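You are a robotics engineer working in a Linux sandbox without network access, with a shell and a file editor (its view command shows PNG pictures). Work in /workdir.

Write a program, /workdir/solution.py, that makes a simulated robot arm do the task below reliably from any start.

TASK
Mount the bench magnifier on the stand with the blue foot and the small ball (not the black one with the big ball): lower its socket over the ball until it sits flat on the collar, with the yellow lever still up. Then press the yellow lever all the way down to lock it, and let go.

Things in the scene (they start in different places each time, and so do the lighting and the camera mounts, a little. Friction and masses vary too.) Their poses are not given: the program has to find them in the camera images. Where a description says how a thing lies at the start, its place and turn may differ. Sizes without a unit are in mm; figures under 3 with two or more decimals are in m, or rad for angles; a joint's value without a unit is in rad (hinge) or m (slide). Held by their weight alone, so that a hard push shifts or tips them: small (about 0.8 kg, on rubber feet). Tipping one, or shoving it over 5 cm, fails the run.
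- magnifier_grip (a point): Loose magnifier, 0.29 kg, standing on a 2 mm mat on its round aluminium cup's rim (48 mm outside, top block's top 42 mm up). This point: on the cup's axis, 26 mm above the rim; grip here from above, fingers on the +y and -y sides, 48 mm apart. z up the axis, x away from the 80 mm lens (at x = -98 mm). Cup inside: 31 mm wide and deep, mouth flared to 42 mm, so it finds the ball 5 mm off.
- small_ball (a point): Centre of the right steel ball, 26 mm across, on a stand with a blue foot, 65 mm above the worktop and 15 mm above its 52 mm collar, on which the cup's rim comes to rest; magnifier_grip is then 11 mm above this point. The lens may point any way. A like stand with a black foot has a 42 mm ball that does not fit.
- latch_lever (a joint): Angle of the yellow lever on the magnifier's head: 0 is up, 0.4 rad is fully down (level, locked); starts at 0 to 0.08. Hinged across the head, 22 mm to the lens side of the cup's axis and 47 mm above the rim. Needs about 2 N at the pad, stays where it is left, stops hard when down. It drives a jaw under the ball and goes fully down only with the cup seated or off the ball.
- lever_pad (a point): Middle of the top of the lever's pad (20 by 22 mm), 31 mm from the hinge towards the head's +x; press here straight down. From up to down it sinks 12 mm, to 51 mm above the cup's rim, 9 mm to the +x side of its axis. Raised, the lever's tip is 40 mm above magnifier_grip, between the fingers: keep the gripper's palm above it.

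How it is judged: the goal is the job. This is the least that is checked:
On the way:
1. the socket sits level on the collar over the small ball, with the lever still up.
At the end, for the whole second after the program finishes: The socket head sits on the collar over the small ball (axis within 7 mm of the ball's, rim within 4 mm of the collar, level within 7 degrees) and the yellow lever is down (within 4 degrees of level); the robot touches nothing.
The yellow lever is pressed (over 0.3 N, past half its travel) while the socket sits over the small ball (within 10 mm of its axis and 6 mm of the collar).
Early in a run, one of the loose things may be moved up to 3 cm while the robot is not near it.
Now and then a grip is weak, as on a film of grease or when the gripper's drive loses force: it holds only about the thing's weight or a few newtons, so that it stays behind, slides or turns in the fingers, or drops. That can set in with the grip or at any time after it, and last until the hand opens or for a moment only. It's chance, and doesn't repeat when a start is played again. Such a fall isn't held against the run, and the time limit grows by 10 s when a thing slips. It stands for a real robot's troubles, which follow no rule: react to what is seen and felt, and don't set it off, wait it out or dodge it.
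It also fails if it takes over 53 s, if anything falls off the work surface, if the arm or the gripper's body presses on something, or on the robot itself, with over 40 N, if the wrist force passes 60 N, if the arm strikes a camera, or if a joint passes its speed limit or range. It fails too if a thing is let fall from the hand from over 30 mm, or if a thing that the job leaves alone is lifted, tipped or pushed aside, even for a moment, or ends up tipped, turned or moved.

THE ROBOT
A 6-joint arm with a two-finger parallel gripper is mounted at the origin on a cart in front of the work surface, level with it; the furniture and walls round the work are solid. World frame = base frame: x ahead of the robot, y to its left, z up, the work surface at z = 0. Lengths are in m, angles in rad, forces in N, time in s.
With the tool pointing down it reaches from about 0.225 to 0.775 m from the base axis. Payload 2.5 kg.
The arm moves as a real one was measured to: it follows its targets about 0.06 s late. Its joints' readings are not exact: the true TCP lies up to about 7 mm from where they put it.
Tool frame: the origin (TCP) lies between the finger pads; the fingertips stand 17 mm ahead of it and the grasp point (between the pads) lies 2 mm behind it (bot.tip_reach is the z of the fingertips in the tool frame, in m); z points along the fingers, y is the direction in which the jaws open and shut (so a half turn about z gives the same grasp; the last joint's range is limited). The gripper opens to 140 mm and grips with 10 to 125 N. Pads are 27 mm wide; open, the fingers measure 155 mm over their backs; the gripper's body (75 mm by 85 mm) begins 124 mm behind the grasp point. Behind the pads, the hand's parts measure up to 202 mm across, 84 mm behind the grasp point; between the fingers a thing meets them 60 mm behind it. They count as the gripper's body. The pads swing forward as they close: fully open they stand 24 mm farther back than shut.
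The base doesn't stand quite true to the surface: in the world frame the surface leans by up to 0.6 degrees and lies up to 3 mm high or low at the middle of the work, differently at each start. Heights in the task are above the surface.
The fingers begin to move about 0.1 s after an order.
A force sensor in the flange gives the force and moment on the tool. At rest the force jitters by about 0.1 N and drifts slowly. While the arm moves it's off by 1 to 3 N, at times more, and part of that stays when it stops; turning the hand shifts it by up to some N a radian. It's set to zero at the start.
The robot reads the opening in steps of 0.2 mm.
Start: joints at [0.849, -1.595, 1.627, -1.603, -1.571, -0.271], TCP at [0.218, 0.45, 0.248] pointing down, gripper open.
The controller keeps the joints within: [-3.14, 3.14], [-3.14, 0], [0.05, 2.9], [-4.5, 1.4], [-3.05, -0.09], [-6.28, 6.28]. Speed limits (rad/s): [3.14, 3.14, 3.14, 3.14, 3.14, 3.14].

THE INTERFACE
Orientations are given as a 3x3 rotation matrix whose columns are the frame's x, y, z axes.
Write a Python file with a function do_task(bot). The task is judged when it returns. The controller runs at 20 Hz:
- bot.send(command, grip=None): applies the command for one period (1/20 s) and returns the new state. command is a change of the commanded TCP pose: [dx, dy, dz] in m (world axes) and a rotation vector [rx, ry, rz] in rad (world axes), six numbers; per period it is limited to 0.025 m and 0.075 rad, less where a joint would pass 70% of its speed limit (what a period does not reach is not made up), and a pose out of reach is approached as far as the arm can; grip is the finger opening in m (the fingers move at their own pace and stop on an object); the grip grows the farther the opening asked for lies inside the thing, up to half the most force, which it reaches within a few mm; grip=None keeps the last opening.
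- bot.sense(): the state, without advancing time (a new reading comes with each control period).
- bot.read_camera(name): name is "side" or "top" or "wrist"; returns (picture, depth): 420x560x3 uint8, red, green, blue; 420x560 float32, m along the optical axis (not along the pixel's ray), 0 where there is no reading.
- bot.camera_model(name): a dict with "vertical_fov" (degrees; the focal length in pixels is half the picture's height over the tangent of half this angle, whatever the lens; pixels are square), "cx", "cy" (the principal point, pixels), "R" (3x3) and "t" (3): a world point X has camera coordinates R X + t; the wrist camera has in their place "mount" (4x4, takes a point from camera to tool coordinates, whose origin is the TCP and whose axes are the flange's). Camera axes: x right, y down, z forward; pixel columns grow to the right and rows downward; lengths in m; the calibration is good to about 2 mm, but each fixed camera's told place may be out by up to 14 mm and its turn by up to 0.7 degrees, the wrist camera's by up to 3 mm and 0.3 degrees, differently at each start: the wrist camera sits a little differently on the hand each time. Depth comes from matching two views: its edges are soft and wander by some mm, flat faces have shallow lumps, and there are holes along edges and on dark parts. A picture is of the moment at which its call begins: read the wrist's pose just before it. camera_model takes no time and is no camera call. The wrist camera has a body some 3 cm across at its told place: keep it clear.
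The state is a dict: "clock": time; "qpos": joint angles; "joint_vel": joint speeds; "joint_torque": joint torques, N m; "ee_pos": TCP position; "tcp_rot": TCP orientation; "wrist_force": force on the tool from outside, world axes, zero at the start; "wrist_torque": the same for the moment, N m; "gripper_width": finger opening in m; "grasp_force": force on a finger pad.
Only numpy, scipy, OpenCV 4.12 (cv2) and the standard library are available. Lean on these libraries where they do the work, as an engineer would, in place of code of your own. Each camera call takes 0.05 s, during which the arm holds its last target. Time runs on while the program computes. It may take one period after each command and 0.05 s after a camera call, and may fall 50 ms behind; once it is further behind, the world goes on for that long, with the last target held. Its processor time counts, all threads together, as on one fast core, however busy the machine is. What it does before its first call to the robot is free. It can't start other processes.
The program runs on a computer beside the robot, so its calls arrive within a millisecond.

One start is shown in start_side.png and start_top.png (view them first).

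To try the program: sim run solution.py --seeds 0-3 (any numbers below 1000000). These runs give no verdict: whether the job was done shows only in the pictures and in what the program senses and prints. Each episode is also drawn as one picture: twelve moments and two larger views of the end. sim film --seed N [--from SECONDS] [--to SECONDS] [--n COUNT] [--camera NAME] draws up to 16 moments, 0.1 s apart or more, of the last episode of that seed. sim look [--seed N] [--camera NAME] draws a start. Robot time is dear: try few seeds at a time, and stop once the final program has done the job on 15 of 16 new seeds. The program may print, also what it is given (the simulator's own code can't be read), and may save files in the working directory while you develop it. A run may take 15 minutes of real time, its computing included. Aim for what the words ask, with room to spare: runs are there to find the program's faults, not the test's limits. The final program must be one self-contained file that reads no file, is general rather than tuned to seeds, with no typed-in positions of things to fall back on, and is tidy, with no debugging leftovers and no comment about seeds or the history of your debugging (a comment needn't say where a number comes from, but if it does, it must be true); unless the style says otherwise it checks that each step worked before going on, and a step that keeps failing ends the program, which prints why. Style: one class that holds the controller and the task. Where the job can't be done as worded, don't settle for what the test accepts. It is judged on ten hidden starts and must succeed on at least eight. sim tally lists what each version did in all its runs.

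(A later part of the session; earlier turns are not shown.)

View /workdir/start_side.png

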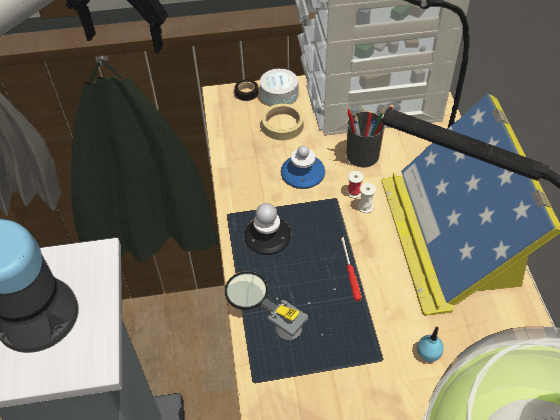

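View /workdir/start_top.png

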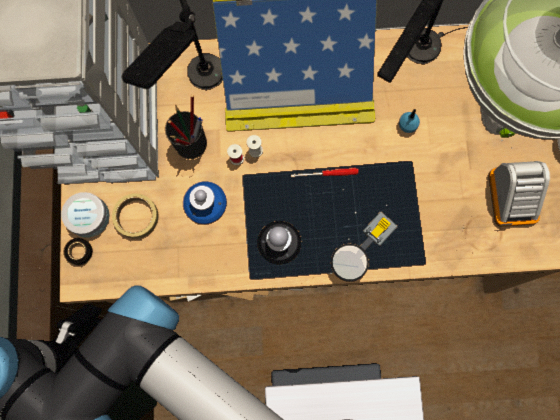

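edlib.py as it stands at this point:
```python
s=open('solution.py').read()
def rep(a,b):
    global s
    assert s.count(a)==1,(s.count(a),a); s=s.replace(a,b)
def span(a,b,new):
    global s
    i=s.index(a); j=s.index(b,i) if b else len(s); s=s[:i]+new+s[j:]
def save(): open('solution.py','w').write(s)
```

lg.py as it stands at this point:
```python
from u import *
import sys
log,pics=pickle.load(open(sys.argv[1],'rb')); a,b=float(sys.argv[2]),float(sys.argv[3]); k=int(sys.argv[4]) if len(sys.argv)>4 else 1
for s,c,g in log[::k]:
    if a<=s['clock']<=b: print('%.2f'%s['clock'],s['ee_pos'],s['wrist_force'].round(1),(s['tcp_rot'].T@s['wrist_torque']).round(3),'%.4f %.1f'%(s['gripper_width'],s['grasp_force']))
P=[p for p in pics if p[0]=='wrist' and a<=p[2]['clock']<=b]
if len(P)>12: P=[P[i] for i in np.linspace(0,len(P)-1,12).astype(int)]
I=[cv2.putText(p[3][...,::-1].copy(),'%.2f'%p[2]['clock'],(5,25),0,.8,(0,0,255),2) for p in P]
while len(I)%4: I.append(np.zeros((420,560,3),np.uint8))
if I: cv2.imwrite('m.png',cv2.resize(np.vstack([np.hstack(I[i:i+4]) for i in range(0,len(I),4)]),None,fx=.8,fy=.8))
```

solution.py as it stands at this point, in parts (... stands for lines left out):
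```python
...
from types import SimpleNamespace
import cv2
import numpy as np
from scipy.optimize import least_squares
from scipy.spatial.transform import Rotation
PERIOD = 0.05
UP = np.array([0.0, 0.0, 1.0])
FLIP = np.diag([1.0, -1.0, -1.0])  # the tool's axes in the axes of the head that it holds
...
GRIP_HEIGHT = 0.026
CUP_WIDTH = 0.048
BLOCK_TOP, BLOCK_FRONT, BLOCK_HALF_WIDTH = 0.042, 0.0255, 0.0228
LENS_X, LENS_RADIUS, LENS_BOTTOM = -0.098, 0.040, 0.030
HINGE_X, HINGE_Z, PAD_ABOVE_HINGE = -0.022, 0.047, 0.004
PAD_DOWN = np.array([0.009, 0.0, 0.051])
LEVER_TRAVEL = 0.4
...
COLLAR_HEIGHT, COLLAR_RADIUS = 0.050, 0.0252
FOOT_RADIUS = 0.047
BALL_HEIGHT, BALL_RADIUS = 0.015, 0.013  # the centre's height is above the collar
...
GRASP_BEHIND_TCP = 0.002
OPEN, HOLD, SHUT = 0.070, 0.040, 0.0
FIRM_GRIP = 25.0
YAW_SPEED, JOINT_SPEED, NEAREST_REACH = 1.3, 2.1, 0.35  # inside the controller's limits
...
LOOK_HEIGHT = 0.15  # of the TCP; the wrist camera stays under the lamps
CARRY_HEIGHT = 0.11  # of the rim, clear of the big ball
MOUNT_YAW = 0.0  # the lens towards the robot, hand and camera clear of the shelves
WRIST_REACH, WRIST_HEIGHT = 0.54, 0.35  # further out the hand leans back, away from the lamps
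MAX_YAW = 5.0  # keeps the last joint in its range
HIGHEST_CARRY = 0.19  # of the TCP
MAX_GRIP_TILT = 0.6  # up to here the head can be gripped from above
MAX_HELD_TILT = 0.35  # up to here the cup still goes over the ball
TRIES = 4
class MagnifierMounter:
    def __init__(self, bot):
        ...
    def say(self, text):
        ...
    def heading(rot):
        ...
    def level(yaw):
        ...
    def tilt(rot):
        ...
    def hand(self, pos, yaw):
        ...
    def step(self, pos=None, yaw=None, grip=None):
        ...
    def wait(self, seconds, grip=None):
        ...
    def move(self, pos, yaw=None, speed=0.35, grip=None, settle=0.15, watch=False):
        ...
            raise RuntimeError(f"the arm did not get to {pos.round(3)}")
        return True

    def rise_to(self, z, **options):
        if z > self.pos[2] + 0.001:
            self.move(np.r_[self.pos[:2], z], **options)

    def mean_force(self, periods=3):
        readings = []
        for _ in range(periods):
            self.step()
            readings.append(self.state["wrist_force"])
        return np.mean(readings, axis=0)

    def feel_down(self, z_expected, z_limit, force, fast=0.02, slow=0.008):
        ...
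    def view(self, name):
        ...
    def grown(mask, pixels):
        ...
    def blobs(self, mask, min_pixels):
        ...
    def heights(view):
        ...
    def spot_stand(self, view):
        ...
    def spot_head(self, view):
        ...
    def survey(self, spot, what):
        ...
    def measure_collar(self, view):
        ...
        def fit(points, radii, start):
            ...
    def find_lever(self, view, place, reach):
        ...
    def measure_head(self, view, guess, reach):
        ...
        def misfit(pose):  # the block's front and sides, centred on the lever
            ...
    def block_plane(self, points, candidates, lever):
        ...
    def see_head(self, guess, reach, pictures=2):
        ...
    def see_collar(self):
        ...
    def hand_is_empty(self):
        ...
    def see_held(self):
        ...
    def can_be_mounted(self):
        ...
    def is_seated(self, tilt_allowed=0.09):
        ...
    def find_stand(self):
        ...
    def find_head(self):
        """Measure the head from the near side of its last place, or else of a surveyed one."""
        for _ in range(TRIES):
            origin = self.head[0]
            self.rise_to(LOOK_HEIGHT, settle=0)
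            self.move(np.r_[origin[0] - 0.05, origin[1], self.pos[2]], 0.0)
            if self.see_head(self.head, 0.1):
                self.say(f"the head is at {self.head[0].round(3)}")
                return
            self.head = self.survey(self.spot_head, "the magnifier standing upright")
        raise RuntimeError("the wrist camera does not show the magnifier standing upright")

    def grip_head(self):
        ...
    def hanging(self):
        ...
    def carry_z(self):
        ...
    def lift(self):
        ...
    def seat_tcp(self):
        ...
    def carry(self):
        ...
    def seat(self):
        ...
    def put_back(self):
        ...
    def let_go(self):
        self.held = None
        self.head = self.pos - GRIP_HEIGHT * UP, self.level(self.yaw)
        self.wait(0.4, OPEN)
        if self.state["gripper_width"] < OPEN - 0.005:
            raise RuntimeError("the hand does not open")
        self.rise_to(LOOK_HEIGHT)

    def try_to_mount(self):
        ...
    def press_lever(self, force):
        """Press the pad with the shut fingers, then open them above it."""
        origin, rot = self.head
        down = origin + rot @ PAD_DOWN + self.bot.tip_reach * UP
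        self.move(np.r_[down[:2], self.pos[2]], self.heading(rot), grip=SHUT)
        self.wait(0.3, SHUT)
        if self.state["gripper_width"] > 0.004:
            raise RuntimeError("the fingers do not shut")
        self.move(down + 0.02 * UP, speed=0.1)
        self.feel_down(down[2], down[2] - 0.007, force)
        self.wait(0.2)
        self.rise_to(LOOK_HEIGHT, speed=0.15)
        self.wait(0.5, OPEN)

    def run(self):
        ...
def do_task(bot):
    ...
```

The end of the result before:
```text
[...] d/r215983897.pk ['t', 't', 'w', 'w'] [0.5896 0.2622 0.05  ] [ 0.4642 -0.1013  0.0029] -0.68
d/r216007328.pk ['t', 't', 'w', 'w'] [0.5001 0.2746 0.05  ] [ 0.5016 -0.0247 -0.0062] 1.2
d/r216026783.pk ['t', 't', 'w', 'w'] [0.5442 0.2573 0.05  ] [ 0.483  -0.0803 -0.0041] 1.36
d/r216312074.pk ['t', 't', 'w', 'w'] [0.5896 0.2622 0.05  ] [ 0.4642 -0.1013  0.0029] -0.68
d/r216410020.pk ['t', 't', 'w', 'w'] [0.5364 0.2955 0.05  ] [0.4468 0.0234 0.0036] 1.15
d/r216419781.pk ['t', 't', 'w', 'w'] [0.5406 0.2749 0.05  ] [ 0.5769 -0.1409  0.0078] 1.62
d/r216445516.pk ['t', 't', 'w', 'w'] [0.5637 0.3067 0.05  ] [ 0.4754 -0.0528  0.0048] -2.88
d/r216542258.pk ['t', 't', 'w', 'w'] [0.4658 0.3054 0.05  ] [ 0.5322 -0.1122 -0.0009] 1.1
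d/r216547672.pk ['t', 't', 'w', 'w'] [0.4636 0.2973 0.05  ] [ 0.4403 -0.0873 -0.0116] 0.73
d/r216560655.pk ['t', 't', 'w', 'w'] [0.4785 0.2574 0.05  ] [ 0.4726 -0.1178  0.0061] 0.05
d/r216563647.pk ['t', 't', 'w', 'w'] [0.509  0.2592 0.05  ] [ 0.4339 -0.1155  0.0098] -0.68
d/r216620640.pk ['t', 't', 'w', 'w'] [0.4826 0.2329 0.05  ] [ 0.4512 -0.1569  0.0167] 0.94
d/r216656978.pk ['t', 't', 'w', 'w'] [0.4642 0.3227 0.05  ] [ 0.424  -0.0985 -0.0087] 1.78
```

```bash
cd /workdir; python3 - <<'E'
from edlib import *
rep('''    def mean_force''','''    def set_fingers(self, width):
        """Open or shut the empty hand and wait until it has done so."""
        for _ in range(round(2.0 / PERIOD)):
            self.step(grip=width)
            if abs(self.state["gripper_width"] - width) < 0.002:
                return
        raise RuntimeError(f"the fingers do not go to {width * 1000:.0f} mm")

    def mean_force''')
rep('''        self.wait(0.4, OPEN)
        if self.state["gripper_width"] < OPEN - 0.005:
            raise RuntimeError("the hand does not open")
''','''        self.set_fingers(OPEN)
        self.wait(0.15)
''')
rep('''        self.wait(0.3, SHUT)
        if self.state["gripper_width"] > 0.004:
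            raise RuntimeError("the fingers do not shut")
''','''        self.set_fingers(SHUT)
''')
rep("        self.wait(0.5, OPEN)\n","        self.set_fingers(OPEN)\n")
save()
E
cat > drop.py <<'E'

_send=_Rec.send
def _s(s,c,g=None):
    st=s.b.sense(); p=st['ee_pos']
    if not hasattr(s,'n'):
        s.n=0; s.mode=int(open('/workdir/mode').read())
    cond=[p[2]>.045, p[1]>0.0 and p[2]>.12, p[1]>.2 and p[2]<.125, p[1]>.15 and p[2]>.12][s.mode]
    w,k=[(.052,8),(.0485,8),(.052,8),(.052,8)][s.mode]
    if s.n==0 and st['grasp_force']>30 and cond: s.n=1; print('DROP',s.mode,st['clock'],p)
    if 0<s.n<=k: g=w if s.n<k else 0.04; s.n+=1
    return _send(s,c,g)
_Rec.send=_s
E
cat solution.py hook.py drop.py > devd.py; for m in 0 1 2 3; do echo $m > mode; sim run devd.py --seeds $((21+m))-$((21+m)); done
```

```text
seed 21: ran (21.45 s)
  peaks (forces smoothed over 0.04 s; joint_speed as a share of its limit): {'wrist_N': 9.76, 'joint_speed': 0.35}
  printed:
      1.4 s  the collar is at [0.426 0.315 0.058]
      3.0 s  the head is at [ 0.477 -0.045  0.011]
    DROP 0 5.6 [ 0.4786276  -0.04352736  0.04607695]
      6.4 s  the head is not in the hand
      7.3 s  the rim is [  52.8 -358.3  -47.3] mm from the collar, tilt 0.01, lever 0.07
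     12.3 s  the stand is not where it was
     15.3 s  the rim is on the collar
     16.4 s  the rim is [-0.9 -0.4 -0.4] mm from the collar, tilt 0.01, lever 0.07
     20.1 s  the rim is [-1.3 -0.5 -0.1] mm from the collar, tilt 0.01, lever 0.41
     20.1 s  mounted and locked
    /workdir/d/r216917774.pk
    base torque at rest: -1.0 at 5.8; max 7.9
seed 21 drawn, picture: /workdir/pics/film_24_21.png
1 run
seed 22: ran (26.85 s, 0.1 s of it while the program computed)
  peaks (forces smoothed over 0.04 s; joint_speed as a share of its limit): {'wrist_N': 8.59, 'joint_speed': 0.58}
  printed:
      1.5 s  the collar is at [0.488 0.285 0.053]
      3.1 s  the head is at [ 0.424 -0.091  0.005]
    DROP 1 9.0 [0.42992008 0.00213129 0.13748899]
      9.8 s  the head is slipping
      9.8 s  the head is not in the hand
     12.9 s  the head is at [ 0.39  -0.018  0.005]
     12.9 s  the rim is [ -98.  -303.4  -48.1] mm from the collar, tilt 0.01, lever 0.12
     20.9 s  the rim is on the collar
     21.9 s  the rim is [-0.7 -0.2 -0.6] mm from the collar, tilt 0.01, lever 0.11
     25.4 s  the rim is [-1.5  0.2 -0.3] mm from the collar, tilt 0.01, lever 0.40
     25.4 s  mounted and locked
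    /workdir/d/r216990708.pk
    base torque at rest: 0.6 at 23.6; max 19.3
seed 22 drawn, picture: /workdir/pics/film_25_22.png
1 run
seed 23: ran (17.4 s, 0.05 s of it while the program computed)
  peaks (forces smoothed over 0.04 s; joint_speed as a share of its limit): {'wrist_N': 12.65, 'joint_speed': 0.56}
  printed:
      1.6 s  the collar is at [0.51  0.268 0.061]
      3.2 s  the head is at [ 0.461 -0.147  0.014]
      9.6 s  the stand is not where it was
    DROP 2 10.6 [0.49530872 0.26126731 0.1249548 ]
     11.2 s  the rim is on the collar
     12.1 s  the rim is [ 3.2 -0.1 -1. ] mm from the collar, tilt 0.01, lever 0.06
     15.9 s  the rim is [-0.   0.2 -1. ] mm from the collar, tilt 0.01, lever 0.40
     15.9 s  mounted and locked
    /workdir/d/r217060570.pk
    base torque at rest: 0.6 at 6.6; max 8.1
seed 23 drawn, picture: /workdir/pics/film_26_23.png
1 run
seed 24: ran (18.3 s)
  peaks (forces smoothed over 0.04 s; joint_speed as a share of its limit): {'wrist_N': 6.6, 'joint_speed': 0.42}
  printed:
      1.4 s  the collar is at [0.467 0.274 0.057]
      3.1 s  the head is at [ 0.484 -0.132  0.005]
    DROP 3 9.5 [0.47072028 0.16116331 0.14140921]
     10.2 s  the head is slipping
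     10.2 s  the head is not in the hand
    stopped: the wrist camera does not show the magnifier standing upright
    /workdir/d/r217146724.pk
    base torque at rest: -0.8 at 7.0; max 7.8
seed 24 drawn, picture: /workdir/pics/film_27_24.png
1 run
```

View /workdir/pics/film_27_24.png

```bash
cd /workdir; python3 lg.py d/r217060570.pk 10.5 11.4 1;  python3 lg.py d/r217146724.pk 9.4 10.4 1; python3 lg.py d/r217146724.pk 10.4 18 50 >/dev/null
```

View /workdir/m.png

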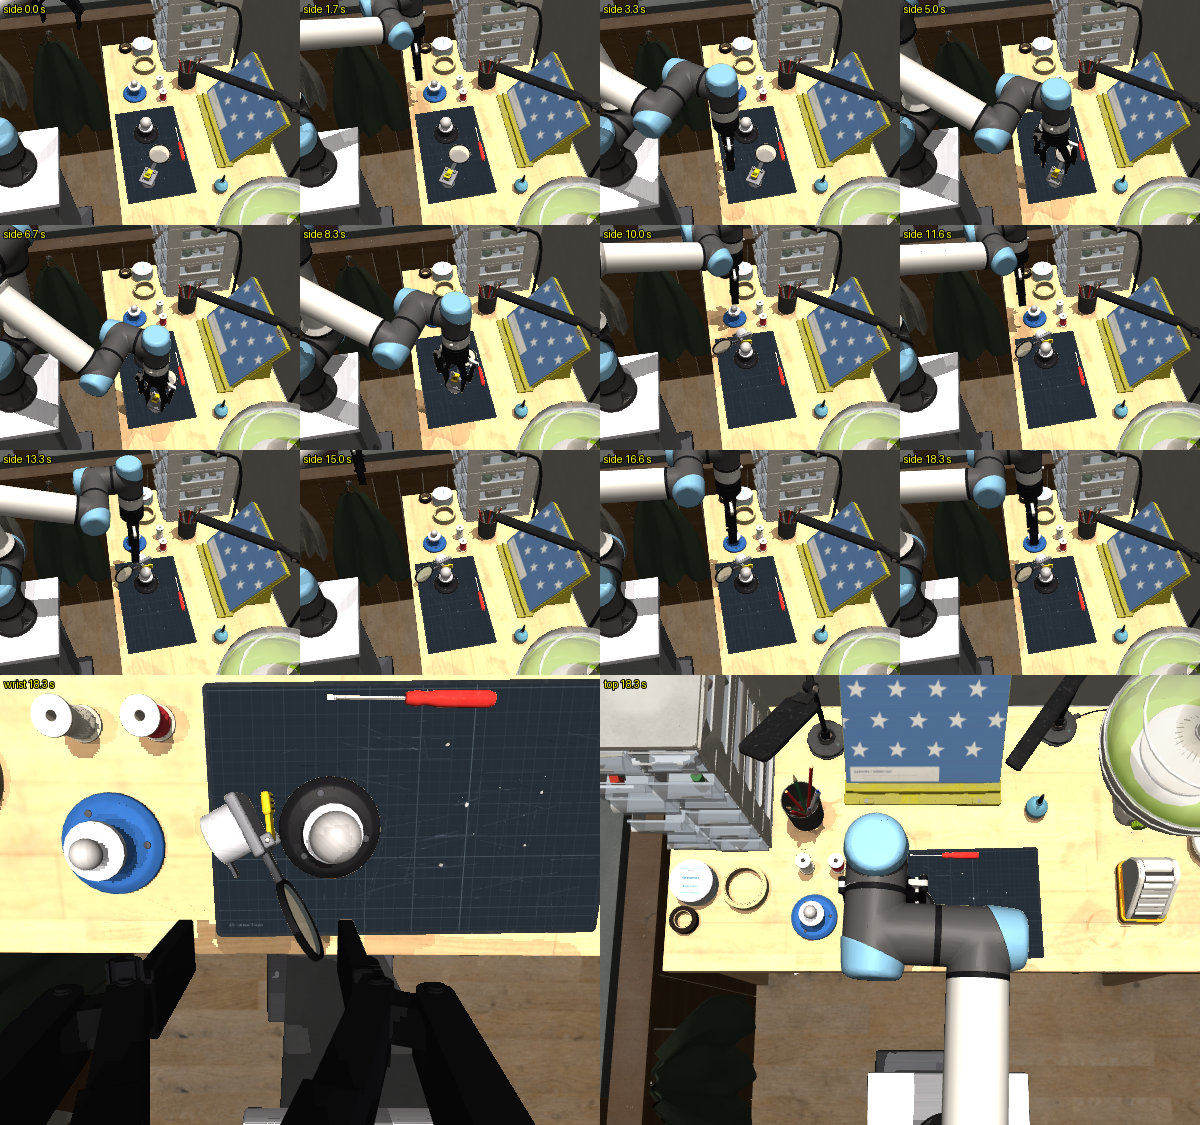

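```text
10.50 [0.4954 0.2614 0.1325] [-1.8 -4.8 -2.2] [ 0.027  0.039 -0.052] 0.0458 62.0
10.55 [0.4954 0.2613 0.1287] [-1.2 -5.6 -2.5] [ 0.03   0.032 -0.06 ] 0.0458 62.0
10.60 [0.4953 0.2613 0.125 ] [-1.2 -5.3 -2.7] [ 0.023  0.036 -0.057] 0.0458 62.0
10.65 [0.4953 0.2612 0.1212] [-2.1 -4.9 -2.6] [ 0.031  0.04  -0.041] 0.0458 62.0
10.70 [0.4951 0.2611 0.1176] [-2.1 -5.2 -2.4] [ 0.03   0.027 -0.065] 0.0458 62.0
10.75 [0.4951 0.2611 0.1149] [-2.3 -4.9 -0.2] [ 0.034  0.012 -0.054] 0.0517 0.0
10.80 [0.4952 0.2611 0.1132] [-1.8 -5.2 -0.8] [ 0.021  0.013 -0.051] 0.0520 0.0
10.85 [0.4952 0.2611 0.1124] [-2.3 -7.  -0.5] [-0.311 -0.12  -0.025] 0.0520 0.2
10.90 [0.4952 0.2611 0.1123] [-1.6 -5.4  0.2] [ 0.033  0.014 -0.038] 0.0520 0.0
11.00 [0.4953 0.2611 0.1124] [-1.6 -5.5  0.1] [ 0.027  0.009 -0.029] 0.0520 0.0
11.05 [0.4953 0.2611 0.1124] [-1.4 -5.5 -0. ] [ 0.013 -0.    -0.04 ] 0.0520 0.0
11.10 [0.4953 0.2611 0.1124] [-1.3 -5.6  0. ] [ 0.015  0.006 -0.036] 0.0520 0.0
11.15 [0.4955 0.2611 0.1127] [-8.9 -7.8 21.3] [-0.775 -2.352 -0.02 ] 0.0436 55.6
11.25 [0.4957 0.2612 0.1129] [-4.4 -6.4 12.5] [-0.371 -1.011 -0.05 ] 0.0433 60.8
11.30 [0.4957 0.2612 0.1129] [-4.2 -6.3 12.2] [-0.356 -0.973 -0.044] 0.0433 60.8
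11.35 [0.4954 0.2611 0.1124] [-2.  -5.5  0.2] [ 0.025 -0.021 -0.047] 0.0532 0.0
11.40 [0.4953 0.2611 0.1121] [-1.4 -5.3  0.3] [ 0.027 -0.004 -0.049] 0.0656 0.0
9.40 [0.4715 0.1363 0.1414] [ 2.7  1.5 -2.9] [0.035 0.038 0.082] 0.0462 62.0
9.45 [0.4711 0.1487 0.1414] [ 2.4  1.2 -2.5] [0.025 0.058 0.077] 0.0462 62.0
9.50 [0.4707 0.1612 0.1414] [ 2.3  0.7 -2.1] [0.043 0.058 0.065] 0.0462 62.0
9.55 [0.4703 0.1736 0.1414] [ 3.2  2.  -2.3] [0.026 0.056 0.068] 0.0462 62.0
9.60 [0.4699 0.186  0.1414] [ 2.1  1.8 -3.2] [0.033 0.052 0.079] 0.0462 62.0
9.65 [0.4696 0.1985 0.1415] [2.1 0.3 1. ] [0.013 0.027 0.068] 0.0517 0.0
9.70 [0.4693 0.2109 0.1416] [0.9 0.1 1.3] [0.011 0.016 0.073] 0.0520 0.0
9.75 [0.4689 0.2234 0.1417] [0.7 0.2 1. ] [0.008 0.007 0.066] 0.0520 0.0
9.80 [0.4685 0.2354 0.1417] [1.7 1.  0.2] [ 0.103 -0.005  0.06 ] 0.0520 0.0
9.85 [0.4682 0.246  0.1417] [ 1.4  2.7 -0.6] [ 0.123 -0.006  0.059] 0.0520 0.0
9.90 [0.4679 0.2548 0.1416] [ 1.8  3.1 -1.4] [0.131 0.007 0.058] 0.0520 0.0
9.95 [0.4676 0.2618 0.1416] [1.2 2.8 0.6] [ 0.128 -0.004  0.04 ] 0.0520 0.0
10.00 [0.4674 0.267  0.1416] [ 2.3  3.9 -0.6] [0.132 0.02  0.035] 0.0422 0.0
10.05 [0.4673 0.27   0.1417] [ 1.5  3.4 -0.1] [0.233 0.006 0.037] 0.0400 0.0
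10.10 [0.4673 0.2705 0.1416] [1.1 1.2 0.1] [0.051 0.    0.027] 0.0400 0.0
10.15 [0.4673 0.2704 0.1416] [0.9 1.1 0.1] [0.002 0.018 0.027] 0.0400 0.0
10.20 [0.4674 0.2703 0.1416] [1.  1.2 0.1] [0.014 0.004 0.03 ] 0.0400 0.0
10.25 [0.4674 0.2703 0.1416] [1.2 1.1 0.3] [-0.005  0.011  0.045] 0.0400 0.0
10.30 [0.4674 0.2702 0.1416] [0.8 1.1 0.1] [0.014 0.008 0.037] 0.0400 0.0
10.35 [0.4674 0.2702 0.1416] [1.1 1.1 0.2] [-0.005  0.005  0.033] 0.0400 0.0
10.40 [0.4674 0.2702 0.1416] [1.1 1.  0.1] [ 0.012 -0.001  0.033] 0.0499 0.0
```

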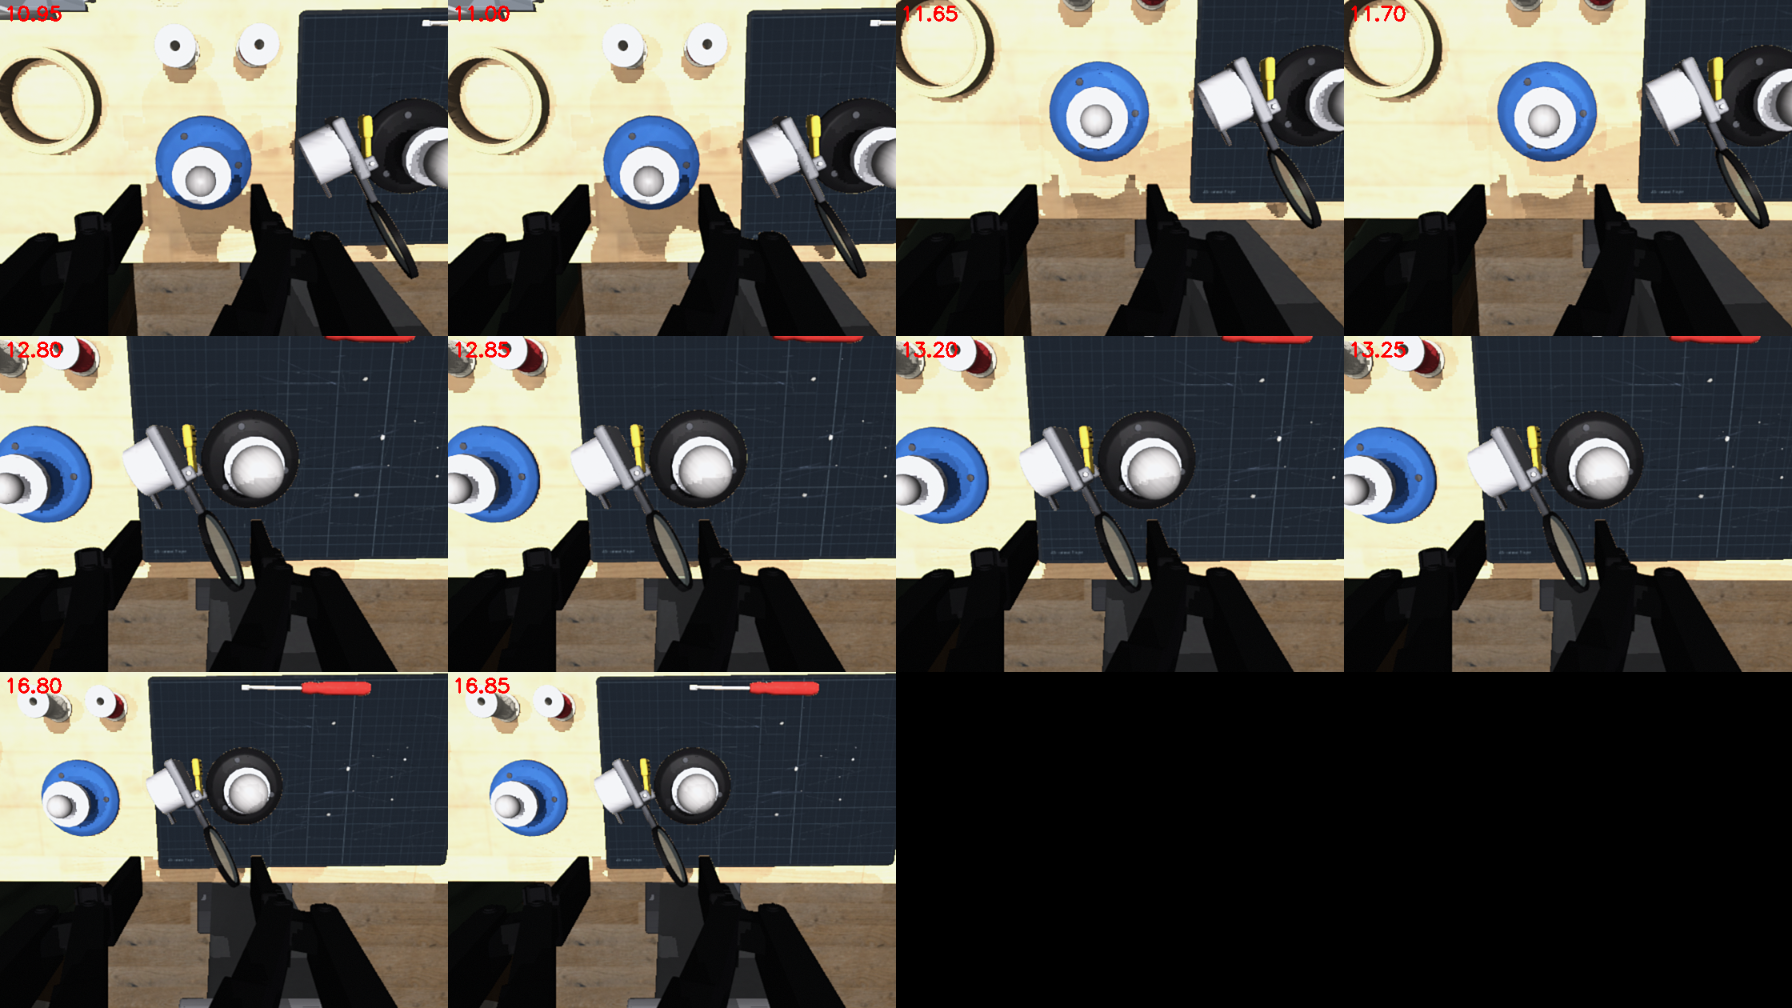

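```bash
cd /workdir; python3 - <<'E'
from edlib import *
rep("origin[1], self.pos[2]], 0.0)","origin[1], LOOK_HEIGHT], 0.0)")
save()
E
cat solution.py; awk 'length>100' solution.py
```

```text
"""Mount the bench magnifier on the blue stand and lock its lever.

The fixed cameras give rough places; the wrist camera measures the stand and the magnifier's
head, also while the head is in the hand; the wrist force ends the seating and the press.

A head pose is a pair (origin, rotation) whose origin is the middle of the cup's rim, with z up
the cup's axis and x away from the lens. Lengths are in m, angles in rad, forces in N.
"""
from types import SimpleNamespace

import cv2
import numpy as np
from scipy.optimize import least_squares
from scipy.spatial.transform import Rotation

PERIOD = 0.05
UP = np.array([0.0, 0.0, 1.0])
FLIP = np.diag([1.0, -1.0, -1.0])  # the tool's axes in the axes of the head that it holds

# The magnifier, in the head's frame.
GRIP_HEIGHT = 0.026
CUP_WIDTH = 0.048
BLOCK_TOP, BLOCK_FRONT, BLOCK_HALF_WIDTH = 0.042, 0.0255, 0.0228
LENS_X, LENS_RADIUS, LENS_BOTTOM = -0.098, 0.040, 0.030
HINGE_X, HINGE_Z, PAD_ABOVE_HINGE = -0.022, 0.047, 0.004
PAD_DOWN = np.array([0.009, 0.0, 0.051])
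LEVER_TRAVEL = 0.4

# The stand, above the worktop. The radii are those of the edges that the depth picture shows.
COLLAR_HEIGHT, COLLAR_RADIUS = 0.050, 0.0252
FOOT_RADIUS = 0.047
BALL_HEIGHT, BALL_RADIUS = 0.015, 0.013  # the centre's height is above the collar

# The hand.
GRASP_BEHIND_TCP = 0.002
OPEN, HOLD, SHUT = 0.070, 0.040, 0.0
FIRM_GRIP = 25.0
YAW_SPEED, JOINT_SPEED, NEAREST_REACH = 1.3, 2.1, 0.35  # inside the controller's limits

# The plan.
LOOK_HEIGHT = 0.15  # of the TCP; the wrist camera stays under the lamps
CARRY_HEIGHT = 0.11  # of the rim, clear of the big ball
MOUNT_YAW = 0.0  # the lens towards the robot, hand and camera clear of the shelves
WRIST_REACH, WRIST_HEIGHT = 0.54, 0.35  # further out the hand leans back, away from the lamps
MAX_YAW = 5.0  # keeps the last joint in its range
HIGHEST_CARRY = 0.19  # of the TCP
MAX_GRIP_TILT = 0.6  # up to here the head can be gripped from above
MAX_HELD_TILT = 0.35  # up to here the cup still goes over the ball
TRIES = 4


class MagnifierMounter:
    def __init__(self, bot):
        self.bot = bot
        self.state = bot.sense()
        self.pos = self.state["ee_pos"].copy()
        self.yaw = self.heading(self.state["tcp_rot"])  # commanded, not wrapped
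        self.start = self.pos.copy()
        self.rays = {}
        self.collar = None  # middle of the collar's top face
        self.head = None  # the head's pose when it was last seen
        self.lever = None  # the lever's angle when it was last seen
        self.held = None  # the head's pose in the tool frame, None if it was not seen there
        self.home = None  # where the head stood at the start: a place known to be free

    def say(self, text):
        print(f"{self.state['clock']:5.1f} s  {text}")

    # ------------------------------------------------------------------ motion

    @staticmethod
    def heading(rot):
        return np.arctan2(rot[1, 0], rot[0, 0])

    @staticmethod
    def level(yaw):
        return Rotation.from_rotvec(yaw * UP).as_matrix()

    @staticmethod
    def tilt(rot):
        return np.arccos(min(abs(rot[2, 2]), 1.0))

    def hand(self, pos, yaw):
        """The hand's orientation at a place: pointing down, leaning back if it is far out."""
        lean = np.clip((pos[0] - WRIST_REACH) / WRIST_HEIGHT, 0.0, 0.16)
        return Rotation.from_rotvec([0.0, -lean, 0.0]).as_matrix() @ self.level(yaw) @ FLIP

    def step(self, pos=None, yaw=None, grip=None):
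        """Command the hand to a place and a yaw for one period."""
        pos = self.pos if pos is None else pos
        yaw = self.yaw if yaw is None else yaw
        turn = Rotation.from_matrix(self.hand(pos, yaw) @ self.hand(self.pos, self.yaw).T)
        self.state = self.bot.send(np.r_[pos - self.pos, turn.as_rotvec()], grip)
        self.pos, self.yaw = pos, yaw

    def wait(self, seconds, grip=None):
        for _ in range(round(seconds / PERIOD)):
            self.step(grip=grip)

    def move(self, pos, yaw=None, speed=0.35, grip=None, settle=0.15, watch=False):
        """Move the TCP along a straight line; tell whether it got there.

        With watch it stops when the fingers creep shut, as they do when the head slides out.
        """
        start, start_yaw, width = self.pos, self.yaw, self.state["gripper_width"]
        yaws = (start_yaw if yaw is None else yaw) + 2 * np.pi * np.arange(-1, 2)
        yaw = min(yaws[abs(yaws) < MAX_YAW], key=lambda y: abs(y - start_yaw))
        length, turn = np.linalg.norm(pos - start), abs(yaw - start_yaw)
        ramp = min(0.35, max(np.sqrt(length / 1.2), np.sqrt(turn / 4.0), PERIOD))
        last_joint = turn + length / NEAREST_REACH  # it also undoes the base's turn
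        cruise = max(length / speed, turn / YAW_SPEED, last_joint / JOINT_SPEED, ramp)
        shares = np.convolve(np.ones(int(np.ceil(cruise / PERIOD))),
                             np.ones(int(np.ceil(ramp / PERIOD))))
        for u in np.cumsum(shares) / shares.sum():
            self.step(start + u * (pos - start), start_yaw + u * (yaw - start_yaw), grip)
            if watch and self.state["gripper_width"] < width - 0.0007:
                self.wait(0.25)
                return False
        self.wait(settle)
        if settle and np.linalg.norm(self.state["ee_pos"] - pos) > 0.006:
            raise RuntimeError(f"the arm did not get to {pos.round(3)}")
        return True

    def rise_to(self, z, **options):
        if z > self.pos[2] + 0.001:
            self.move(np.r_[self.pos[:2], z], **options)

    def set_fingers(self, width):
        """Open or shut the empty hand and wait until it has done so."""
        for _ in range(round(2.0 / PERIOD)):
            self.step(grip=width)
            if abs(self.state["gripper_width"] - width) < 0.002:
                return
        raise RuntimeError(f"the fingers do not go to {width * 1000:.0f} mm")

    def mean_force(self, periods=3):
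        readings = []
        for _ in range(periods):
            self.step()
            readings.append(self.state["wrist_force"])
        return np.mean(readings, axis=0)

    def feel_down(self, z_expected, z_limit, force, fast=0.02, slow=0.008):
        """Go down, yielding sideways, until something pushes back or the fingers close in."""
        zero, width = self.mean_force(), self.state["gripper_width"]
        while self.pos[2] > z_limit and self.state["gripper_width"] > width - 0.003:
            felt = self.state["wrist_force"] - zero
            if felt[2] > force:
                return
            side = np.linalg.norm(felt[:2])
            give = felt[:2] / max(side, 1e-6) * np.clip((side - 3.0) * 1e-4, 0.0, 5e-4)
            near = self.pos[2] < z_expected + 0.003 or side > 3.0 or felt[2] > 0.6 * force
            self.step(self.pos + np.r_[give, -PERIOD * (slow if near else fast)])

    # -------------------------------------------------------------- perception

    def view(self, name):
        """Take a picture: colours, world points (NaN without depth) and the hand's pixels."""
        model, state = self.bot.camera_model(name), self.bot.sense()
        picture, depth = self.bot.read_camera(name)
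        if name not in self.rays:
            focal = depth.shape[0] / 2 / np.tan(np.radians(model["vertical_fov"]) / 2)
            v, u = np.indices(depth.shape)
            self.rays[name] = np.float32(np.dstack(
                [(u - model["cx"]) / focal, (v - model["cy"]) / focal, np.ones(depth.shape)]))
        points = self.rays[name] * np.where(depth > 0, depth, np.float32(np.nan))[..., None]
        hand = np.zeros(depth.shape, bool)
        if name == "wrist":
            points = cv2.transform(points, model["mount"][:3])
            x, y, z = cv2.split(points)
            fingers = ((abs(x) < 0.018) & (z < self.bot.tip_reach + 0.004)
                       & (abs(y) > state["gripper_width"] / 2 - 0.004))
            hand = self.grown(fingers | (z < -0.055), 2)
            points = cv2.transform(points, np.c_[state["tcp_rot"], state["ee_pos"]])
            points[hand] = np.nan
        else:
            points = cv2.transform(points, np.c_[model["R"].T, -model["R"].T @ model["t"]])
        hsv = cv2.cvtColor(picture, cv2.COLOR_RGB2HSV)
        return SimpleNamespace(points=points, state=state,
                               yellow=cv2.inRange(hsv, (17, 110, 60), (38, 255, 255)) > 0,
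                               blue=cv2.inRange(hsv, (100, 75, 35), (125, 255, 255)) > 0)

    @staticmethod
    def grown(mask, pixels):
        return cv2.dilate(np.uint8(mask), np.ones((2 * pixels + 1,) * 2, np.uint8)) > 0

    def blobs(self, mask, min_pixels):
        """The mask's patches, each as a mask; small gaps do not split a patch."""
        count, labels = cv2.connectedComponents(np.uint8(self.grown(mask, 2)))
        sizes = np.bincount(labels[mask], minlength=count)
        return [mask & (labels == i) for i in np.argsort(-sizes) if sizes[i] >= min_pixels]

    @staticmethod
    def heights(view):
        """Each pixel's height above the worktop, which is fitted as a plane."""
        sample = view.points[::6, ::6].reshape(-1, 3)
        sample = sample[(abs(sample[:, 2]) < 0.035) & (sample[:, 0] > 0.25)]
        if len(sample) < 200:
            raise RuntimeError("the worktop is not in view")
        design = np.c_[sample[:, :2], np.ones(len(sample))]
        plane = np.array([0.0, 0.0, np.median(sample[:, 2])])
        for band in (0.012, 0.006, 0.003):
            flat = abs(design @ plane - sample[:, 2]) < band
            plane = np.linalg.lstsq(design[flat], sample[flat, 2], rcond=None)[0]
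        return cv2.transform(view.points, np.array([[-plane[0], -plane[1], 1.0, -plane[2]]]))

    def spot_stand(self, view):
        """Rough middle of the collar: a blue disc of the foot's size with a post on it."""
        height = self.heights(view)
        for blob in self.blobs(view.blue & (height > 0.006) & (height < 0.022), 300):
            centre, radius = cv2.minEnclosingCircle(view.points[blob][:, :2].copy())
            if 0.038 < radius < 0.062:
                near = np.linalg.norm(view.points[..., :2] - centre, axis=2) < 0.02
                if near.any() and 0.04 < np.median(height[near]) < 0.08:
                    return np.r_[centre, COLLAR_HEIGHT]
        return None

    def spot_head(self, view):
        """Rough pose of the upright head: a yellow lever with a lens beside it."""
        height = self.heights(view)
        best_score, best = 0.25, None
        for blob in self.blobs(view.yellow & (height > 0.035) & (height < 0.125), 40):
            lever = view.points[blob]
            middle = np.median(lever, axis=0)
            if np.percentile(np.linalg.norm(lever - middle, axis=1), 90) > 0.03:
                continue
            offsets = view.points[abs(view.points[..., 2] - middle[2] + 0.018) < 0.018]
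            offsets = offsets[:, :2] - middle[:2]
            offsets = offsets[np.linalg.norm(offsets, axis=1) < 0.14]
            cells = np.unique(np.round(offsets / 0.005) @ [1, 1j]) * 0.005
            yaws = np.radians(np.arange(-180, 180, 3))
            distance = abs(cells - LENS_X * np.exp(1j * yaws)[:, None])
            lens = (distance < LENS_RADIUS).sum(axis=1) / (np.pi * (LENS_RADIUS / 0.005) ** 2)
            arm = (abs(cells + 0.045 * np.exp(1j * yaws)[:, None]) < 0.012).sum(axis=1)
            scores = lens * (arm >= 5)
            if scores.max() > best_score:
                best_score = scores.max()
                best = middle - 0.055 * UP, self.level(yaws[scores.argmax()])
        return best

    def survey(self, spot, what):
        """Find a thing roughly with the fixed cameras; if they miss it, clear their view."""
        for _ in range(2):
            for name in ("top", "side"):
                found = spot(self.view(name))
                if found is not None:
                    return found
            self.rise_to(LOOK_HEIGHT, settle=0)
            self.move(self.start)
        raise RuntimeError(f"the fixed cameras do not show {what}")

    def measure_collar(self, view):
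        """The middle of the collar, from the visible edges of the foot and the collar."""
        height = self.heights(view)
        reach = np.linalg.norm(view.points[..., :2] - self.collar[:2], axis=2) < 0.11
        feet = self.blobs(view.blue & reach & (height > 0.006) & (height < 0.018), 300)
        if not feet:
            return None
        foot = view.points[feet[0] & self.grown(height < 0.004, 2)]
        if len(foot) < 60:
            return None

        def fit(points, radii, start):
            return least_squares(lambda c: np.linalg.norm(points[:, :2] - c, axis=1) - radii,
                                 start, loss="cauchy", f_scale=0.001, x_scale=0.01)

        inside = view.points[feet[0]][:, :2].mean(axis=0)
        inward = inside - foot[:, :2].mean(axis=0)
        result = fit(foot, FOOT_RADIUS, inside + 2 * inward)
        if np.mean(abs(result.fun) < 0.002) < 0.6:
            return None
        radius = np.linalg.norm(view.points[..., :2] - result.x, axis=2)
        face = (abs(height - COLLAR_HEIGHT) < 0.003) & (radius < COLLAR_RADIUS + 0.004)
        edge = view.points[face & self.grown(height < 0.03, 2)]
        radii = np.r_[np.full(len(foot), FOOT_RADIUS), np.full(len(edge), COLLAR_RADIUS)]
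        centre = fit(np.vstack([foot, edge]), radii, result.x).x
        worktop = np.median((view.points[..., 2] - height)[feet[0]])
        top = np.median(view.points[face][:, 2]) if face.sum() > 300 else worktop + COLLAR_HEIGHT
        return np.r_[centre, top]

    def find_lever(self, view, place, reach):
        """The mask of a yellow patch of the lever's size, well above the worktop, near a place."""
        rows, cols = np.nonzero(view.yellow & (view.points[..., 2] > 0.036))
        near = np.linalg.norm(view.points[rows, cols, :2] - place[:2], axis=1) < reach + 0.05
        mask = np.zeros_like(view.yellow)
        mask[rows[near], cols[near]] = True
        for blob in self.blobs(mask, 400):
            _, width, length = np.sqrt(12 * abs(np.linalg.eigvalsh(np.cov(view.points[blob].T))))
            if 0.033 < length < 0.058 and 0.014 < width < 0.028:
                return blob
        return None

    def measure_head(self, view, guess, reach):
        """The head's pose and its lever's angle, if the head is within reach of its guess."""
        origin, rot = guess
        blob = self.find_lever(view, origin, reach)
        if blob is None:
            return None
        x, y, w, h = cv2.boundingRect(np.uint8(blob))
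        crop = np.s_[max(y - 60, 0):y + h + 60, max(x - 60, 0):x + w + 60]
        points, lever = view.points[crop], view.points[blob]
        middle = lever.mean(axis=0)
        around = np.linalg.norm(points - middle, axis=2) < 0.045
        along = np.linalg.svd(lever - middle, full_matrices=False)[2][0]
        block = around & (abs((points - middle) @ along) < 0.024) & ~self.grown(blob[crop], 3)
        plane = self.block_plane(points, block, middle)
        if plane is None:
            return None
        normal, level = plane
        # The lever lies along x and rises towards +x; once it is down, the guess gives the sense.
        along *= np.sign(along @ (normal if abs(along @ normal) > 0.15 else rot[:, 0]))
        across = np.cross(normal, along)
        across /= np.linalg.norm(across)
        axes = np.c_[np.cross(across, normal), across, normal]
        base = middle - (middle @ normal - level) * normal
        local = (points - base) @ axes
        edge = around & (abs(local[..., 2]) < 0.002) & self.grown(local[..., 2] < -0.004, 2)
        edge = local[edge & (local[..., 0] > -0.012)][:, :2] @ [1, 1j]
        if len(edge) < 30:
            return None

        def misfit(pose):  # the block's front and sides, centred on the lever
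            p = edge * np.exp(-1j * pose[1]) - pose[0]
            return np.maximum(p.real - BLOCK_FRONT, abs(p.imag) - BLOCK_HALF_WIDTH)

        result = least_squares(misfit, [0.002, 0.0], loss="soft_l1", f_scale=0.001,
                               x_scale=[0.01, 0.3])
        if np.mean(abs(result.fun) < 0.002) < 0.7:
            return None
        rot = axes @ self.level(result.x[1])
        origin = base + rot @ [result.x[0], 0.0, -BLOCK_TOP]
        arm = (lever - origin) @ rot[:, [0, 2]] @ [1, 1j] - (HINGE_X + 1j * HINGE_Z)
        pad = arm[(abs(arm) > 0.025) & (abs(arm) < 0.038)]
        if len(pad) < 50:
            return None
        raised = np.median(np.angle(pad) - np.arcsin(PAD_ABOVE_HINGE / abs(pad)))
        return (origin, rot), LEVER_TRAVEL - raised

    def block_plane(self, points, candidates, lever):
        """The plane (normal, offset) just under the lever that holds most of the candidates."""
        if candidates.sum() < 300:
            return None
        random = np.random.default_rng(0)
        sample = np.float64(random.choice(points[candidates], 300, replace=False))
        a, b, c = sample[random.integers(len(sample), size=(3, 150))]
        normals = np.cross(b - a, c - a)
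        normals /= np.linalg.norm(normals, axis=1, keepdims=True) + 1e-12
        normals *= np.sign(normals[:, 2:])
        levels = (normals * a).sum(axis=1)
        gaps = normals @ lever - levels
        support = (abs(normals @ sample.T - levels[:, None]) < 0.001).sum(axis=1)
        support *= (gaps > 0.004) & (gaps < 0.022) & (normals[:, 2] > 0.5)
        if support.max() < 75:
            return None
        normal, level = normals[support.argmax()], levels[support.argmax()]
        for _ in range(2):  # refit without the rounded edges
            above = points @ normal - level
            flat = points[candidates & (abs(above) < 0.0015) & ~self.grown(abs(above) > 0.003, 3)]
            if len(flat) < 100:
                return None
            normal = np.linalg.svd(flat - flat.mean(axis=0), full_matrices=False)[2][2]
            normal *= np.sign(normal[2])
            level = flat.mean(axis=0) @ normal
        return normal, level

    def see_head(self, guess, reach, pictures=2):
        """Measure the head with the wrist camera; return the view that showed it, or None."""
        for _ in range(pictures):
            view = self.view("wrist")
            found = self.measure_head(view, guess, reach)
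            if found is not None:
                self.head, self.lever = found
                return view
        return None

    def see_collar(self):
        """Measure the collar with the wrist camera; return how far it has moved, or None."""
        for _ in range(2):
            collar = self.measure_collar(self.view("wrist"))
            if collar is not None:
                moved, self.collar = np.linalg.norm(collar - self.collar), collar
                return moved
        return None

    # ------------------------------------------------------------------ checks

    def hand_is_empty(self):
        return self.state["gripper_width"] < CUP_WIDTH - 0.005

    def see_held(self):
        """Measure the head's pose in the hand; tell whether it is there to be seen."""
        state = self.bot.sense()
        guess = state["ee_pos"], state["tcp_rot"] @ FLIP
        view = None if self.hand_is_empty() else self.see_head(guess, 0.03)
        self.held = None
        if view is not None:
            pos, rot = view.state["ee_pos"], view.state["tcp_rot"]
            self.held = rot.T @ (self.head[0] - pos), rot.T @ self.head[1]
        return self.held is not None

    def can_be_mounted(self):
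        """Is the head in the hand and upright enough to go over the ball?"""
        return self.see_held() and self.tilt(self.held[1]) < MAX_HELD_TILT

    def is_seated(self, tilt_allowed=0.09):
        """Was the head last seen over the ball, with its rim on the collar?"""
        origin, rot = self.head
        tilt = self.tilt(rot)
        offset = origin - self.collar
        return (tilt < tilt_allowed and np.linalg.norm(offset[:2]) < 0.0055 + BALL_HEIGHT * tilt
                and abs(offset[2] - CUP_WIDTH / 2 * np.sin(tilt)) < 0.003)

    # -------------------------------------------------------------------- task

    def find_stand(self):
        """Measure the stand from its near side."""
        self.move(np.r_[self.collar[0] - 0.045, self.collar[1], LOOK_HEIGHT], 0.0, grip=OPEN)
        if self.see_collar() is None:
            raise RuntimeError("the wrist camera does not show the blue stand")
        self.say(f"the collar is at {self.collar.round(3)}")

    def find_head(self):
        """Measure the head from the near side of its last place, or else of a surveyed one."""
        for _ in range(TRIES):
            origin = self.head[0]
            self.rise_to(LOOK_HEIGHT, settle=0)
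            self.move(np.r_[origin[0] - 0.05, origin[1], LOOK_HEIGHT], 0.0)
            if self.see_head(self.head, 0.1):
                self.say(f"the head is at {self.head[0].round(3)}")
                return
            self.head = self.survey(self.spot_head, "the magnifier standing upright")
        raise RuntimeError("the wrist camera does not show the magnifier standing upright")

    def grip_head(self):
        """Grip the cup from above; tell whether the grip is firm."""
        for _ in range(TRIES):
            origin, rot = self.head
            over = origin + GRIP_HEIGHT * rot[:, 2]
            self.move(over + 0.075 * UP, self.heading(rot))
            view = self.see_head(self.head, 0.05)
            if view is None:
                return False
            if np.linalg.norm(self.head[0] - origin) < 0.008:
                break
        else:
            return False
        origin, rot = self.head
        if self.tilt(rot) > MAX_GRIP_TILT:
            raise RuntimeError("the magnifier has fallen over")
        tcp = origin + GRIP_HEIGHT * rot[:, 2] - GRASP_BEHIND_TCP * UP
        local = (view.points - np.float32(tcp)) @ np.float32(self.level(self.heading(rot)))
        under = (abs(local[..., 0]) < 0.016) & (abs(abs(local[..., 1]) - OPEN / 2 - 0.005) < 0.007)
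        if under.sum() > 50:  # stay above whatever lies under the fingertips
            extra = np.percentile(local[under][:, 2], 92) + self.bot.tip_reach + 0.003
            if extra > 0.022:
                raise RuntimeError("there is no room for the fingers beside the cup")
            tcp[2] += max(extra, 0.0)
        self.move(np.r_[tcp[:2], self.pos[2] - 0.01], self.heading(rot), settle=0)
        self.move(tcp, speed=0.15)
        self.wait(0.45, HOLD)
        return self.see_held() and self.state["grasp_force"] > FIRM_GRIP

    def hanging(self):
        """How far the held magnifier's lowest point is below the TCP; the most, if unseen."""
        lens_edge = LENS_X - LENS_RADIUS
        if self.held is None:
            return -lens_edge
        outline = np.array([[CUP_WIDTH / 2, 0.0, 0.0], [-CUP_WIDTH / 2, 0.0, 0.0],
                            [lens_edge, 0.0, LENS_BOTTOM]])
        return (self.held[0] + outline @ self.held[1].T)[:, 2].max()

    def carry_z(self):
        return min(self.collar[2] - COLLAR_HEIGHT + CARRY_HEIGHT + self.hanging(), HIGHEST_CARRY)

    def lift(self):
        """Lift the head a little, then to the carrying height; tell whether it held still."""
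        origin, rot = self.held
        for z in (self.pos[2] + 0.012, self.carry_z()):
            self.rise_to(z, speed=0.2, settle=0.1, watch=True)
            if not (self.see_held() and self.state["grasp_force"] > FIRM_GRIP
                    and np.linalg.norm(self.held[0] - origin) < 0.003
                    and self.tilt(self.held[1].T @ rot) < 0.08):
                return False
        return True

    def seat_tcp(self):
        """The TCP at which the held cup's bore is centred on the ball and its rim on the collar."""
        hand = self.hand(self.collar, MOUNT_YAW)
        slant = (hand @ self.held[1])[:2, 2]
        rim = self.collar + np.r_[-BALL_HEIGHT * slant, CUP_WIDTH / 2 * np.linalg.norm(slant)]
        return rim - hand @ self.held[0]

    def carry(self):
        """Take the held head over the ball, wherever that is now; tell whether it got there."""
        self.rise_to(self.carry_z(), speed=0.2, settle=0)
        over = np.r_[self.seat_tcp()[:2], self.pos[2]]
        if not self.move(over, MOUNT_YAW, speed=0.3, watch=True):
            self.say("the head is slipping")
            return False
        moved = self.see_collar()
        if moved is not None and moved < 0.005:
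            return self.can_be_mounted()
        self.say("the stand is not where it was")
        if moved is None:  # the head may hide it
            self.move(self.pos - [0.04, 0.0, 0.0], speed=0.2)
            self.see_collar()
        return False

    def seat(self):
        """Lower the cup over the ball; tell whether its rim is on the collar."""
        mouth_on_ball = self.seat_tcp() + (BALL_HEIGHT + BALL_RADIUS - 0.002) * UP
        self.move(mouth_on_ball, speed=0.08, settle=0.1, watch=True)
        if not self.see_held():
            return False
        z = self.seat_tcp()[2]
        self.feel_down(z, z - 0.005, force=5.5)
        return self.see_held() and self.is_seated(MAX_HELD_TILT + 0.15)

    def put_back(self):
        """Stand the held head where it first stood, unless it drops on the way."""
        home, rot = self.home
        if np.linalg.norm(self.pos[:2] - home[:2]) > 0.02:
            self.rise_to(self.carry_z(), speed=0.2, settle=0)
            while not (self.hand_is_empty() or self.move(
                    np.r_[home[:2], self.pos[2]], self.heading(rot), speed=0.3, watch=True)):
                self.say("the head is slipping")
            self.see_held()
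        if self.hand_is_empty():
            return
        near_ground = home[2] + self.hanging() + 0.008
        if self.pos[2] > near_ground:
            self.move(np.r_[self.pos[:2], near_ground], speed=0.15, settle=0.1, watch=True)
        lowest = home[2] + GRIP_HEIGHT - GRASP_BEHIND_TCP - 0.002
        self.feel_down(lowest, lowest, force=12.0, fast=0.025, slow=0.015)

    def let_go(self):
        self.held = None
        self.head = self.pos - GRIP_HEIGHT * UP, self.level(self.yaw)
        self.set_fingers(OPEN)
        self.wait(0.15)
        self.rise_to(LOOK_HEIGHT)

    def try_to_mount(self):
        """Grip the head, seat it if the grip holds and put it back if not, then let go."""
        if self.grip_head() and self.lift():
            for _ in range(2 * TRIES):
                if not self.can_be_mounted():
                    break
                if self.carry() and self.seat():
                    self.say("the rim is on the collar")
                    self.let_go()
                    return
        if self.state["gripper_width"] < OPEN - 0.005 and not self.hand_is_empty():
            self.say("the grip does not hold the head properly: putting it back")
            self.put_back()
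        else:
            self.say("the head is not in the hand")
        self.let_go()

    def press_lever(self, force):
        """Press the pad with the shut fingers, then open them above it."""
        origin, rot = self.head
        down = origin + rot @ PAD_DOWN + self.bot.tip_reach * UP
        self.move(np.r_[down[:2], self.pos[2]], self.heading(rot), grip=SHUT)
        self.set_fingers(SHUT)
        self.move(down + 0.02 * UP, speed=0.1)
        self.feel_down(down[2], down[2] - 0.007, force)
        self.wait(0.2)
        self.rise_to(LOOK_HEIGHT, speed=0.15)
        self.set_fingers(OPEN)

    def run(self):
        self.collar = self.survey(self.spot_stand, "the blue stand")
        self.head = self.survey(self.spot_head, "the magnifier")
        self.find_stand()
        self.find_head()
        self.home = self.head
        mounts = presses = 0
        while not (self.is_seated() and self.lever > LEVER_TRAVEL - 0.04):
            if self.is_seated():
                if presses == TRIES:
                    raise RuntimeError("the lever does not go all the way down")
                self.press_lever(force=7.0 + 3.0 * presses)
                presses += 1
            else:
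                if self.lever > LEVER_TRAVEL / 2:
                    raise RuntimeError("the lever is down while the cup is not seated")
                if mounts == TRIES:
                    raise RuntimeError("the magnifier could not be seated on the stand")
                self.try_to_mount()
                mounts += 1
            if not self.see_head(self.head, 0.1):
                self.find_head()
            if np.linalg.norm(self.head[0][:2] - self.collar[:2]) < 0.03:
                self.see_collar()
            self.say(f"the rim is {((self.head[0] - self.collar) * 1000).round(1)} mm from the "
                     f"collar, tilt {self.tilt(self.head[1]):.2f}, lever {self.lever:.2f}")
        self.say("mounted and locked")


def do_task(bot):
    try:
        MagnifierMounter(bot).run()
    except RuntimeError as failure:
        print(f"stopped: {failure}")
```

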